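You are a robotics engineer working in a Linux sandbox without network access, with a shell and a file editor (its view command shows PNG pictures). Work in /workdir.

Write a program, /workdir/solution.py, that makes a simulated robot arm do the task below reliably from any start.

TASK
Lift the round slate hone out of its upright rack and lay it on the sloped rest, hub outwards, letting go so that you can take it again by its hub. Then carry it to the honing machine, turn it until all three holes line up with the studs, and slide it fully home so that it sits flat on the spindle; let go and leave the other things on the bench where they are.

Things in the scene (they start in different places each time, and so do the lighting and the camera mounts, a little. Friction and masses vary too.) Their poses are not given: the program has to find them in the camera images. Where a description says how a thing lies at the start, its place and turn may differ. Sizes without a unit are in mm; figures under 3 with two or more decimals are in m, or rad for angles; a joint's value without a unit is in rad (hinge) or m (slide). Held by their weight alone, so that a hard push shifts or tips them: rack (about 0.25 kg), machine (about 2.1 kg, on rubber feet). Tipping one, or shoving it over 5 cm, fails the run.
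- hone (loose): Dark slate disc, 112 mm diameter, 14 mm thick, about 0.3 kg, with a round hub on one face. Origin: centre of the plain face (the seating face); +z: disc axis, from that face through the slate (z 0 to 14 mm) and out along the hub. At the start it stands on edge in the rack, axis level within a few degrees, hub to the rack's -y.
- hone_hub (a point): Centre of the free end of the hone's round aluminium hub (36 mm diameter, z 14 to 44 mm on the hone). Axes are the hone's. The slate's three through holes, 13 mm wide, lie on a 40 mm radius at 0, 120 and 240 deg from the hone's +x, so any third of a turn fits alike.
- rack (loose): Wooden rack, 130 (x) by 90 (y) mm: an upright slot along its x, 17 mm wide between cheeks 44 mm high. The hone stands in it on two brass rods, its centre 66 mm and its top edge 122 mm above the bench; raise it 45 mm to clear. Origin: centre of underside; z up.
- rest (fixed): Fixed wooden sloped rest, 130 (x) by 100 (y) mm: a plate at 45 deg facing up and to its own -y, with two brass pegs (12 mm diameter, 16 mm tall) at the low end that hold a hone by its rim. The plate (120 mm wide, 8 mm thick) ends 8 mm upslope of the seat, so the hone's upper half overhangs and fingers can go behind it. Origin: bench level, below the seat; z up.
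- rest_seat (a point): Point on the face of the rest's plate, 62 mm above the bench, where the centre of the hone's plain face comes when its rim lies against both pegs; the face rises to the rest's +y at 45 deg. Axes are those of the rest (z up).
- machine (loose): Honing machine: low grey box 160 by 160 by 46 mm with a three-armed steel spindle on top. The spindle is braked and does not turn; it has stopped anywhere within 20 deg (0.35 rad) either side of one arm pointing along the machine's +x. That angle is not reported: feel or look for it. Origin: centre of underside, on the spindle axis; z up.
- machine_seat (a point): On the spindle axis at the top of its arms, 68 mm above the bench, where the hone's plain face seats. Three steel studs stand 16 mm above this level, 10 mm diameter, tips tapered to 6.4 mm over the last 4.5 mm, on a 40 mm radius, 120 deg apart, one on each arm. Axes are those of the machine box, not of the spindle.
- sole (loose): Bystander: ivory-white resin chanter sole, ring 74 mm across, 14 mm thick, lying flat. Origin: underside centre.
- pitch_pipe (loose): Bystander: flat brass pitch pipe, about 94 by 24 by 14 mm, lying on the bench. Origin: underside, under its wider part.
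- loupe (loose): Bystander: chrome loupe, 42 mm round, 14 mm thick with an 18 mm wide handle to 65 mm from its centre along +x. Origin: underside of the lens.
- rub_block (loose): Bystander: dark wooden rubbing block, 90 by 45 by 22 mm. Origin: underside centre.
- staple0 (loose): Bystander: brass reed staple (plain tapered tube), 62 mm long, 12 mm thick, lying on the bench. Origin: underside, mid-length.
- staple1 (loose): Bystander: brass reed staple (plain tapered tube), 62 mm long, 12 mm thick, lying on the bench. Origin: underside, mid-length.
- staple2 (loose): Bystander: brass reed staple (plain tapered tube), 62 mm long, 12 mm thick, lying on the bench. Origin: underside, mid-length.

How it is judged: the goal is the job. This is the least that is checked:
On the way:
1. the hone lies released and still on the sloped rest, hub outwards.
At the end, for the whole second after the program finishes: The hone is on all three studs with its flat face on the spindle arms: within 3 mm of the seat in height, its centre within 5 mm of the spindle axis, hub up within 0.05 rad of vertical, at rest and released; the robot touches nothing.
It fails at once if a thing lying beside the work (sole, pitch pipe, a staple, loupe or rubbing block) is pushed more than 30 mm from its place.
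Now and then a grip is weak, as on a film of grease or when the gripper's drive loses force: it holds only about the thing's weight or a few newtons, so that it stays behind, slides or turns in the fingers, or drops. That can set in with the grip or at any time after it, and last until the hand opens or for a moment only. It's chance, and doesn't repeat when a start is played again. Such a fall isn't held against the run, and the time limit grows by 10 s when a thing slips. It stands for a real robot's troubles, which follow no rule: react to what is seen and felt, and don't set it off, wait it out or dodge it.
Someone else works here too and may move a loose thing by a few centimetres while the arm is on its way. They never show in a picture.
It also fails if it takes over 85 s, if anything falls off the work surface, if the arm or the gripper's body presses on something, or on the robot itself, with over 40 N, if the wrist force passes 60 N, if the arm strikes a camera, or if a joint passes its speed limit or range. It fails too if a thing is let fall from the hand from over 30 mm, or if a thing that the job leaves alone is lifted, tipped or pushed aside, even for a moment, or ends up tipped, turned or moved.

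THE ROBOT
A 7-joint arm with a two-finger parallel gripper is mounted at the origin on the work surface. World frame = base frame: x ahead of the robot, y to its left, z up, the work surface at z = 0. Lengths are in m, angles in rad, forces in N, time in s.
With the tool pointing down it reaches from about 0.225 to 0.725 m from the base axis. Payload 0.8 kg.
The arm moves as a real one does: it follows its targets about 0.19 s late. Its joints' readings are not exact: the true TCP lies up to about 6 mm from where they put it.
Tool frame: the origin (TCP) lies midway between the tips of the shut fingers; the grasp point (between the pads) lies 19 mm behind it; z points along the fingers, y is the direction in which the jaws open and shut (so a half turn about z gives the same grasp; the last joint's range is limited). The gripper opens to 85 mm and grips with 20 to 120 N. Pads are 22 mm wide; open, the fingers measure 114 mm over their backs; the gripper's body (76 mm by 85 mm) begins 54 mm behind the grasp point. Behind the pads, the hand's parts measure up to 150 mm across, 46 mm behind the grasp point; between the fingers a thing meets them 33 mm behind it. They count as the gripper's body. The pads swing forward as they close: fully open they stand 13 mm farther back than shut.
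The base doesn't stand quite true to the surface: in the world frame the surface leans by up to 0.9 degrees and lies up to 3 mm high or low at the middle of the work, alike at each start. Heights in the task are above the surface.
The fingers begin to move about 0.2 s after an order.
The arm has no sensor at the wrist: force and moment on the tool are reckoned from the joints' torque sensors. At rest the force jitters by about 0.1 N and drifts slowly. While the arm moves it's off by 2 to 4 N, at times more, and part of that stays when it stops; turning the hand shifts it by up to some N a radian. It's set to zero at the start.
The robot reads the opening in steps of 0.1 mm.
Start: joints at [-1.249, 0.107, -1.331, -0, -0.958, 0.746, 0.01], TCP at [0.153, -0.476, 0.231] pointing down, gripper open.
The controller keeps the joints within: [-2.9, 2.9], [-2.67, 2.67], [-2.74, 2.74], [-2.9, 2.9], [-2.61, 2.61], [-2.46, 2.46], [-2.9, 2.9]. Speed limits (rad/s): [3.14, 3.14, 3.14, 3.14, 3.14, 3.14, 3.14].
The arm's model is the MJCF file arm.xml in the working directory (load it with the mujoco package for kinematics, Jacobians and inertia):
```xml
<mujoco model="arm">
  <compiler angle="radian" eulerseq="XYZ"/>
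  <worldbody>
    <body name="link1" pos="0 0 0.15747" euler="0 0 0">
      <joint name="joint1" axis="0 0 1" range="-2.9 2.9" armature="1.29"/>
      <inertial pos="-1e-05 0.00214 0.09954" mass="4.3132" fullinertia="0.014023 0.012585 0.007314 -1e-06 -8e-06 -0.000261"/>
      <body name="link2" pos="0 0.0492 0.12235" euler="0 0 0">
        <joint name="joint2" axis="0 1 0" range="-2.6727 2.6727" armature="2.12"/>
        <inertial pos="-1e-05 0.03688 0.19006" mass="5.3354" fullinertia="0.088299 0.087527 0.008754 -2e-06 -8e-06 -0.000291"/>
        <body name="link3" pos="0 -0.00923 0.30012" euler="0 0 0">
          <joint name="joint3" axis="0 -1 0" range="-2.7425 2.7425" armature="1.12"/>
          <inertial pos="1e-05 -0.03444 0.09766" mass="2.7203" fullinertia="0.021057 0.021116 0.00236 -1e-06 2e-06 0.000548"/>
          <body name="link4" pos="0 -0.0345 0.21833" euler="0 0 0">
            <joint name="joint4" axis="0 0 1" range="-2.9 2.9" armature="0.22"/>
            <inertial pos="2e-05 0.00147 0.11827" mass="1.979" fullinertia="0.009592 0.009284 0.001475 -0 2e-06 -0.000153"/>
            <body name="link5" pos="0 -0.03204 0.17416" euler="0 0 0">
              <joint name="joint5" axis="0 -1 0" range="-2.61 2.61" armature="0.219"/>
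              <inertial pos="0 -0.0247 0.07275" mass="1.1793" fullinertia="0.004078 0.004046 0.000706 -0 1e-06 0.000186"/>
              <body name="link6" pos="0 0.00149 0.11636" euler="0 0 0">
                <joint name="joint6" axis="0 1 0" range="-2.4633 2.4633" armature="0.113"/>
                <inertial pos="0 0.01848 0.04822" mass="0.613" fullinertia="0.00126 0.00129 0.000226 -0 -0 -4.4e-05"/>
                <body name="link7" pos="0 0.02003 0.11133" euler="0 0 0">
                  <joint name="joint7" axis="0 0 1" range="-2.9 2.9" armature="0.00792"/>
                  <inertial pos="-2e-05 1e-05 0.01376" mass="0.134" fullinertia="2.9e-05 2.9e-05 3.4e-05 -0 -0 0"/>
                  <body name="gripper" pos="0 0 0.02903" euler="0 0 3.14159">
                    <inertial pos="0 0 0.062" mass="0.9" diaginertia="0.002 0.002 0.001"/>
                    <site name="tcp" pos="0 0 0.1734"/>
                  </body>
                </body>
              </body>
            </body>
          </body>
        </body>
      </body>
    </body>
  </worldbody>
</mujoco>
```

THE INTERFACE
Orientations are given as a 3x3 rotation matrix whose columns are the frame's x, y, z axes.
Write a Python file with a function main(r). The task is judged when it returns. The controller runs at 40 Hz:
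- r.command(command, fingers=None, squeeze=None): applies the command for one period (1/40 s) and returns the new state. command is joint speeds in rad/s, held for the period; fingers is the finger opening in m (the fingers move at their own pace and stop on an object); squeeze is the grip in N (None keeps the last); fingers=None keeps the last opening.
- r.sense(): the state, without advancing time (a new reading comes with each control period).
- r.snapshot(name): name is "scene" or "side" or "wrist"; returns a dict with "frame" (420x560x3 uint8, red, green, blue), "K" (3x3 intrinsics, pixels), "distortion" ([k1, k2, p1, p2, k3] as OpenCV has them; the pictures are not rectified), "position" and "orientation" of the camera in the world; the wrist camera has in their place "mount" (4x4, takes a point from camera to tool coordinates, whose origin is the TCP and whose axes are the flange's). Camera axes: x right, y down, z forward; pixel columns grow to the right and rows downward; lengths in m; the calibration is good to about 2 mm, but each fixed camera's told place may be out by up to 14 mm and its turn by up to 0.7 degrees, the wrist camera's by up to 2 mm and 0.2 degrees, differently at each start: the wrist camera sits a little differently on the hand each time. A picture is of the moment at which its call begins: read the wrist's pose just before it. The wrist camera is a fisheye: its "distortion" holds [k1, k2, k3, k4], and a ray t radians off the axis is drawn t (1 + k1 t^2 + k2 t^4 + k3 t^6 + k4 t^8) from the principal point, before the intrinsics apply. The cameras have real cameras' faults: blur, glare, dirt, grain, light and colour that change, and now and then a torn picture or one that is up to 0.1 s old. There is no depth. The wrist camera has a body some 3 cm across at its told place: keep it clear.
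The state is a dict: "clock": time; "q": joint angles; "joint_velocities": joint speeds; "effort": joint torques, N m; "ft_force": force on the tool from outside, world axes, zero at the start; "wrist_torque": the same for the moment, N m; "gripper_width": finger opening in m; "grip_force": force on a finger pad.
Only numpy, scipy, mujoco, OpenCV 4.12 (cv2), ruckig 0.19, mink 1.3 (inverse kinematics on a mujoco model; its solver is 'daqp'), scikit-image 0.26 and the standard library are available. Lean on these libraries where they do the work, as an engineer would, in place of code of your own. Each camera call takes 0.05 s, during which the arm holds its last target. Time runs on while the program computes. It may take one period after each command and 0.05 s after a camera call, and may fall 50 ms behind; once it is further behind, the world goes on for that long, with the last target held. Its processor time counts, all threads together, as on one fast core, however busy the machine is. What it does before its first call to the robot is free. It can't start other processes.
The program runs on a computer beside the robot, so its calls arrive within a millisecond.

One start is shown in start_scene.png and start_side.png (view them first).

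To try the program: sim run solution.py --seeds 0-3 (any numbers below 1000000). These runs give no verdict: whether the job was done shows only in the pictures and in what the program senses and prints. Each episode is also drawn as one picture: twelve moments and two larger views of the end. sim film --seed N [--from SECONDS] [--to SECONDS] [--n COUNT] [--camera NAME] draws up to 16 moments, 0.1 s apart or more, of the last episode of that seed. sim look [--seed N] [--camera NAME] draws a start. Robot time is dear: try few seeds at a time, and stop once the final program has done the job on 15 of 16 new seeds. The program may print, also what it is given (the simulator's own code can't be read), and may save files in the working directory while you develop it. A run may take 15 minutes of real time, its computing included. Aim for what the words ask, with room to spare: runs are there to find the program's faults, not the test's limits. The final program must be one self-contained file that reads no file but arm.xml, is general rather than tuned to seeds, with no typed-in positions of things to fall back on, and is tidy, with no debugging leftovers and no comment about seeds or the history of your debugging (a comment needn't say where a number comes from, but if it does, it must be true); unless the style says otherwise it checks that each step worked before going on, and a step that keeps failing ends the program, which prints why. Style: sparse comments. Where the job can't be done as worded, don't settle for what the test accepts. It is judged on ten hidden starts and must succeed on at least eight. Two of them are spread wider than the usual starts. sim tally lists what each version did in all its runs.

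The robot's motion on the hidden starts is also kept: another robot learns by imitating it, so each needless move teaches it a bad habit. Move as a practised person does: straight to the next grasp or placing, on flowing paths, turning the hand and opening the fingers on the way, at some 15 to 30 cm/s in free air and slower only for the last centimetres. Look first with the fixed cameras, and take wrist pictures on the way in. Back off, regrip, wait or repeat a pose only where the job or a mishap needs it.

View /workdir/start_scene.png

View /workdir/start_side.png

```bash
cd /workdir; ls -la; cat arm.xml | head -5; sim --help; sim run --help; sim look --help; sim film --help; nproc; python3 -V; pip list 2>/dev/null
```

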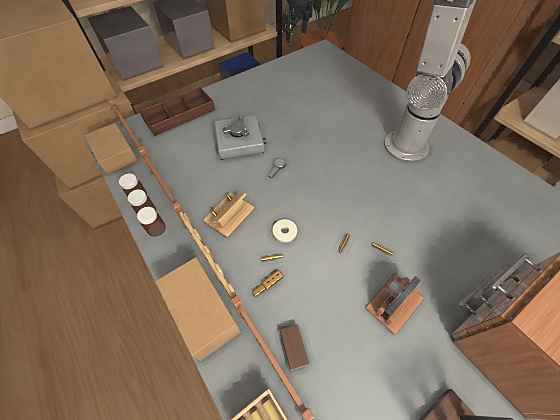

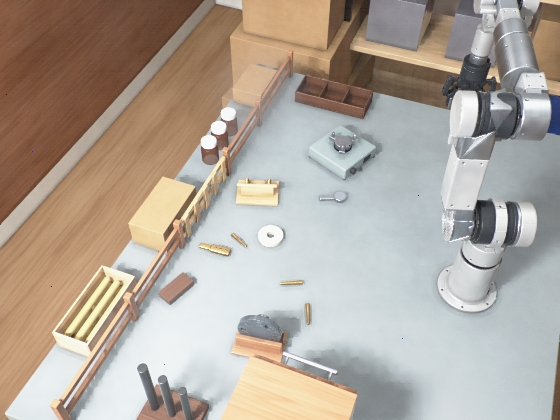

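```text
total 696
drwxr-xr-x  3 agent agent   4096 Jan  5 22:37 .
drwxr-xr-x 23 root  root    4096 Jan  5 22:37 ..
-rw-r--r--  1 agent agent   2409 Jan  1  1970 arm.xml
drwxr-xr-x  2 agent agent   4096 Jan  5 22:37 pics
-rw-r--r--  1 agent agent 372604 Jan  1  1970 start_scene.png
-rw-r--r--  1 agent agent 322953 Jan  1  1970 start_side.png
<mujoco model="arm">
  <compiler angle="radian" eulerseq="XYZ"/>
  <worldbody>
    <body name="link1" pos="0 0 0.15747" euler="0 0 0">
      <joint name="joint1" axis="0 0 1" range="-2.9 2.9" armature="1.29"/>
usage: sim [-h] {run,look,film,tally} ...

positional arguments:
  {run,look,film,tally}

options:
  -h, --help            show this help message and exit
usage: sim run [-h] [--seeds SEEDS] [--film] program

positional arguments:
  program

options:
  -h, --help     show this help message and exit
  --seeds SEEDS
  --film
usage: sim look [-h] [--seed SEED] [--camera CAMERA]

options:
  -h, --help       show this help message and exit
  --seed SEED
  --camera CAMERA
usage: sim film [-h] [--seed SEED] [--from START] [--to STOP] [--n N]
                [--camera CAMERA]

options:
  -h, --help       show this help message and exit
  --seed SEED
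  --from START
  --to STOP
  --n N
  --camera CAMERA
4
Python 3.13.15
```

```bash
cd /workdir; mkdir -p dev data; cat > dev/grab.py <<'E'
import numpy as np, pickle, os, time
def main(r):
    s=r.sense()
    d={'s':s}
    for n in ('scene','side','wrist'):
        d[n]=[r.snapshot(n) for _ in range(3)]
    fn='data/g_%d.pkl'%time.time_ns()
    pickle.dump(d,open(fn,'wb'))
    print(fn,s)
    for n in ('scene','side','wrist'):
        print(n,{k:np.round(v,4).tolist() for k,v in d[n][0].items() if k!='frame'})
E
time sim run dev/grab.py --seeds 0-3; ls data pics; sim tally
```

```text
seed 0: ran (1.75 s)
  peaks (forces smoothed over 0.04 s; joint_speed as a share of its limit): {'wrist_N': 0.17, 'joint_speed': 0.0}
  printed:
    data/g_1799188696940855495.pkl {'clock': 0.0, 'q': array([-1.24880417e+00,  1.06692079e-01, -1.34253897e+00,  1.24436172e-03,
           -9.61018587e-01,  7.46118923e-01,  1.01065420e-02]), 'joint_velocities': array([ 0.00064938, -0.00089674, -0.00084541,  0.00187766,  0.00099401,
            0.00256524,  0.00020022]), 'effort': array([-3.69411088e-01, -2.80909184e+01,  2.15407724e+01, -7.80847780e-01,
            1.73194968e+00,  1.01293184e-01,  6.73418900e-03]), 'ft_force': array([0., 0., 0.]), 'wrist_torque': array([-0.00343764, -0.00222359, -0.00517076]), 'grip_force': 0.0, 'gripper_width': 0.08539999999999999}
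    scene {'K': [[294.6222, 0.0, 279.5], [0.0, 294.6222, 209.5], [0.0, 0.0, 1.0]], 'distortion': [0.003, -0.0001, 0.0, 0.0, 0.0], 'position': [0.8043, 0.3589, 0.8103], 'orientation': [[-0.8176, 0.4867, -0.3075], [0.5757, 0.6981, -0.4256], [0.0075, -0.5251, -0.851]]}
    side {'K': [[618.8875, 0.0, 287.8125], [0.0, 618.8875, 217.2875], [0.0, 0.0, 1.0]], 'distortion': [0.0956, 0.0, 0.0, 0.0, 0.0], 'position': [0.1128, 1.0997, 1.4076], 'orientation': [[-0.9306, -0.2756, 0.2408], [-0.3659, 0.6942, -0.6198], [0.0036, -0.6649, -0.7469]]}
    wrist {'K': [[217.1505, 0.0, 279.15], [0.0, 217.1715, 217.2315], [0.0, 0.0, 1.0]], 'distortion': [-0.0225, 0.0023, -0.0018, -0.0], 'mount': [[0.0002, -0.964, -0.266, 0.0678], [1.0, 0.0002, -0.0001, -0.0087], [0.0001, -0.266, 0.964, -0.1441], [0.0, 0.0, 0.0, 1.0]]}
seed 1: ran (1.75 s)
  peaks (forces smoothed over 0.04 s; joint_speed as a share of its limit): {'wrist_N': 0.17, 'joint_speed': 0.0}
  printed:
    data/g_1799188696382176038.pkl {'clock': 0.0, 'q': array([-1.24880096e+00,  1.06695015e-01, -1.34254344e+00,  1.24117289e-03,
           -9.61017682e-01,  7.46127396e-01,  1.01002098e-02]), 'joint_velocities': array([ 0.00090147, -0.00025653,  0.00244358,  0.00336901,  0.0012104 ,
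            0.0012567 ,  0.00069411]), 'effort': array([-3.68430470e-01, -2.80836217e+01,  2.15442802e+01, -7.72161838e-01,
            1.73844951e+00,  1.04095640e-01,  6.61994182e-03]), 'ft_force': array([0., 0., 0.]), 'wrist_torque': array([ 0.00510256, -0.01167441,  0.00345399]), 'grip_force': 0.0, 'gripper_width': 0.08539999999999999}
    scene {'K': [[294.6222, 0.0, 279.5], [0.0, 294.6222, 209.5], [0.0, 0.0, 1.0]], 'distortion': [0.003, -0.0001, 0.0, 0.0, 0.0], 'position': [0.8115, 0.3379, 0.7657], 'orientation': [[-0.7926, 0.52, -0.3184], [0.6097, 0.6761, -0.4137], [0.0001, -0.522, -0.8529]]}
    side {'K': [[618.8875, 0.0, 287.8125], [0.0, 618.8875, 217.2875], [0.0, 0.0, 1.0]], 'distortion': [0.0956, 0.0, 0.0, 0.0, 0.0], 'position': [0.1121, 1.1135, 1.4242], 'orientation': [[-0.9432, -0.2312, 0.2385], [-0.3312, 0.7087, -0.6229], [-0.025, -0.6665, -0.7451]]}
    wrist {'K': [[217.1505, 0.0, 279.15], [0.0, 217.1715, 217.2315], [0.0, 0.0, 1.0]], 'distortion': [-0.0225, 0.0023, -0.0018, -0.0], 'mount': [[0.0002, -0.964, -0.266, 0.0678], [1.0, 0.0002, -0.0001, -0.0087], [0.0001, -0.266, 0.964, -0.1441], [0.0, 0.0, 0.0, 1.0]]}
seed 2: ran (1.75 s)
  peaks (forces smoothed over 0.04 s; joint_speed as a share of its limit): {'wrist_N': 0.17, 'joint_speed': 0.0}
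  printed:
    data/g_1799188696481507622.pkl {'clock': 0.0, 'q': array([-1.24879665e+00,  1.06695125e-01, -1.34254138e+00,  1.24406298e-03,
           -9.61021167e-01,  7.46129967e-01,  1.01023448e-02]), 'joint_velocities': array([0.00344791, 0.00043129, 0.0016154 , 0.00062088, 0.00099759,
           0.00037709, 0.00016122]), 'effort': array([-3.69542724e-01, -2.80903193e+01,  2.15333747e+01, -7.80927370e-01,
            1.73394869e+00,  1.01788402e-01, -1.15837948e-03]), 'ft_force': array([0., 0., 0.]), 'wrist_torque': array([ 0.00128506,  0.00670425, -0.00365138]), 'grip_force': 0.0, 'gripper_width': 0.08539999999999999}
    scene {'K': [[294.6222, 0.0, 279.5], [0.0, 294.6222, 209.5], [0.0, 0.0, 1.0]], 'distortion': [0.003, -0.0001, 0.0, 0.0, 0.0], 'position': [0.8208, 0.3731, 0.7875], 'orientation': [[-0.8107, 0.4982, -0.3077], [0.5853, 0.6759, -0.4479], [-0.0152, -0.5431, -0.8395]]}
    side {'K': [[618.8875, 0.0, 287.8125], [0.0, 618.8875, 217.2875], [0.0, 0.0, 1.0]], 'distortion': [0.0956, 0.0, 0.0, 0.0, 0.0], 'position': [0.111, 1.1213, 1.4478], 'orientation': [[-0.932, -0.2593, 0.2533], [-0.3621, 0.6983, -0.6175], [-0.0168, -0.6672, -0.7447]]}
    wrist {'K': [[217.1505, 0.0, 279.15], [0.0, 217.1715, 217.2315], [0.0, 0.0, 1.0]], 'distortion': [-0.0225, 0.0023, -0.0018, -0.0], 'mount': [[0.0002, -0.964, -0.266, 0.0678], [1.0, 0.0002, -0.0001, -0.0087], [0.0001, -0.266, 0.964, -0.1441], [0.0, 0.0, 0.0, 1.0]]}
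seed 3: ran (1.75 s)
  peaks (forces smoothed over 0.04 s; joint_speed as a share of its limit): {'wrist_N': 0.17, 'joint_speed': 0.0}
  printed:
    data/g_1799188696308848862.pkl {'clock': 0.0, 'q': array([-1.24879976e+00,  1.06694548e-01, -1.34254458e+00,  1.24369891e-03,
           -9.61013370e-01,  7.46125708e-01,  1.01033550e-02]), 'joint_velocities': array([ 2.54805765e-03,  7.71522697e-04,  2.42096477e-04,  1.02225826e-03,
            1.62397050e-04, -1.10075111e-03, -6.35903688e-05]), 'effort': array([-3.62134640e-01, -2.80872033e+01,  2.15371842e+01, -7.87591130e-01,
            1.73375899e+00,  1.06023608e-01,  8.14280083e-03]), 'ft_force': array([0., 0., 0.]), 'wrist_torque': array([-0.00339597, -0.00472102, -0.00721925]), 'grip_force': 0.0, 'gripper_width': 0.08539999999999999}
    scene {'K': [[294.6222, 0.0, 279.5], [0.0, 294.6222, 209.5], [0.0, 0.0, 1.0]], 'distortion': [0.003, -0.0001, 0.0, 0.0, 0.0], 'position': [0.8232, 0.3581, 0.7902], 'orientation': [[-0.8075, 0.504, -0.3065], [0.5898, 0.6781, -0.4386], [-0.0132, -0.5349, -0.8448]]}
    side {'K': [[618.8875, 0.0, 287.8125], [0.0, 618.8875, 217.2875], [0.0, 0.0, 1.0]], 'distortion': [0.0956, 0.0, 0.0, 0.0, 0.0], 'position': [0.0921, 1.1312, 1.4121], 'orientation': [[-0.9355, -0.252, 0.2477], [-0.3533, 0.6789, -0.6436], [-0.006, -0.6896, -0.7242]]}
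    wrist {'K': [[217.1505, 0.0, 279.15], [0.0, 217.1715, 217.2315], [0.0, 0.0, 1.0]], 'distortion': [-0.0225, 0.0023, -0.0018, -0.0], 'mount': [[0.0002, -0.964, -0.266, 0.0678], [1.0, 0.0002, -0.0001, -0.0087], [0.0001, -0.266, 0.964, -0.1441], [0.0, 0.0, 0.0, 1.0]]}
4 run
data:
g_1799188696308848862.pkl
g_1799188696382176038.pkl
g_1799188696481507622.pkl
g_1799188696940855495.pkl

pics:
version 1, dev/grab.py: 4 runs, on seeds 0-3; peak wrist force 0 N, highest fall 0 mm, largest shift of a thing to be left alone 0 mm
The program as it stands hasn't run.

real	0m6.555s
user	0m0.016s
sys	0m0.010s
```

```bash
cd /workdir; mv data/g_1799188696940855495.pkl data/s0.pkl; mv data/g_1799188696382176038.pkl data/s1.pkl; mv data/g_1799188696481507622.pkl data/s2.pkl; mv data/g_1799188696308848862.pkl data/s3.pkl
sed -i '/^    for n in .*:$/{N;/print/d}' dev/grab.py; sed -i 's/print(fn,s)/print(fn)/' dev/grab.py; cat dev/grab.py
sim run dev/grab.py --seeds 4-15 > /tmp/o; python3 - <<'E'
import re,os,pickle,cv2,numpy as np
for s,f in re.findall(r'seed (\d+):.*?(data/g_\d+.pkl)',open('/tmp/o').read(),re.S): os.rename(f,f'data/s{s}.pkl')
for cam in('scene','side'):
  for b in (0,8):
    ims=[pickle.load(open(f'data/s{i}.pkl','rb'))[cam][0]['frame'][:,60:500,::-1] for i in range(b,b+8)]
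    cv2.imwrite(f'/tmp/{cam}{b}.png',np.vstack([np.hstack(ims[:4]),np.hstack(ims[4:])]))
E
sim look --seed 0 --camera wrist; sim look --seed 0
```

View /tmp/scene0.png

View /tmp/side0.png

View /tmp/scene8.png

```text
import numpy as np, pickle, os, time
def main(r):
    s=r.sense()
    d={'s':s}
    for n in ('scene','side','wrist'):
        d[n]=[r.snapshot(n) for _ in range(3)]
    fn='data/g_%d.pkl'%time.time_ns()
    pickle.dump(d,open(fn,'wb'))
    print(fn)
picture: /workdir/pics/look_1.png
picture: /workdir/pics/look_2.png
```

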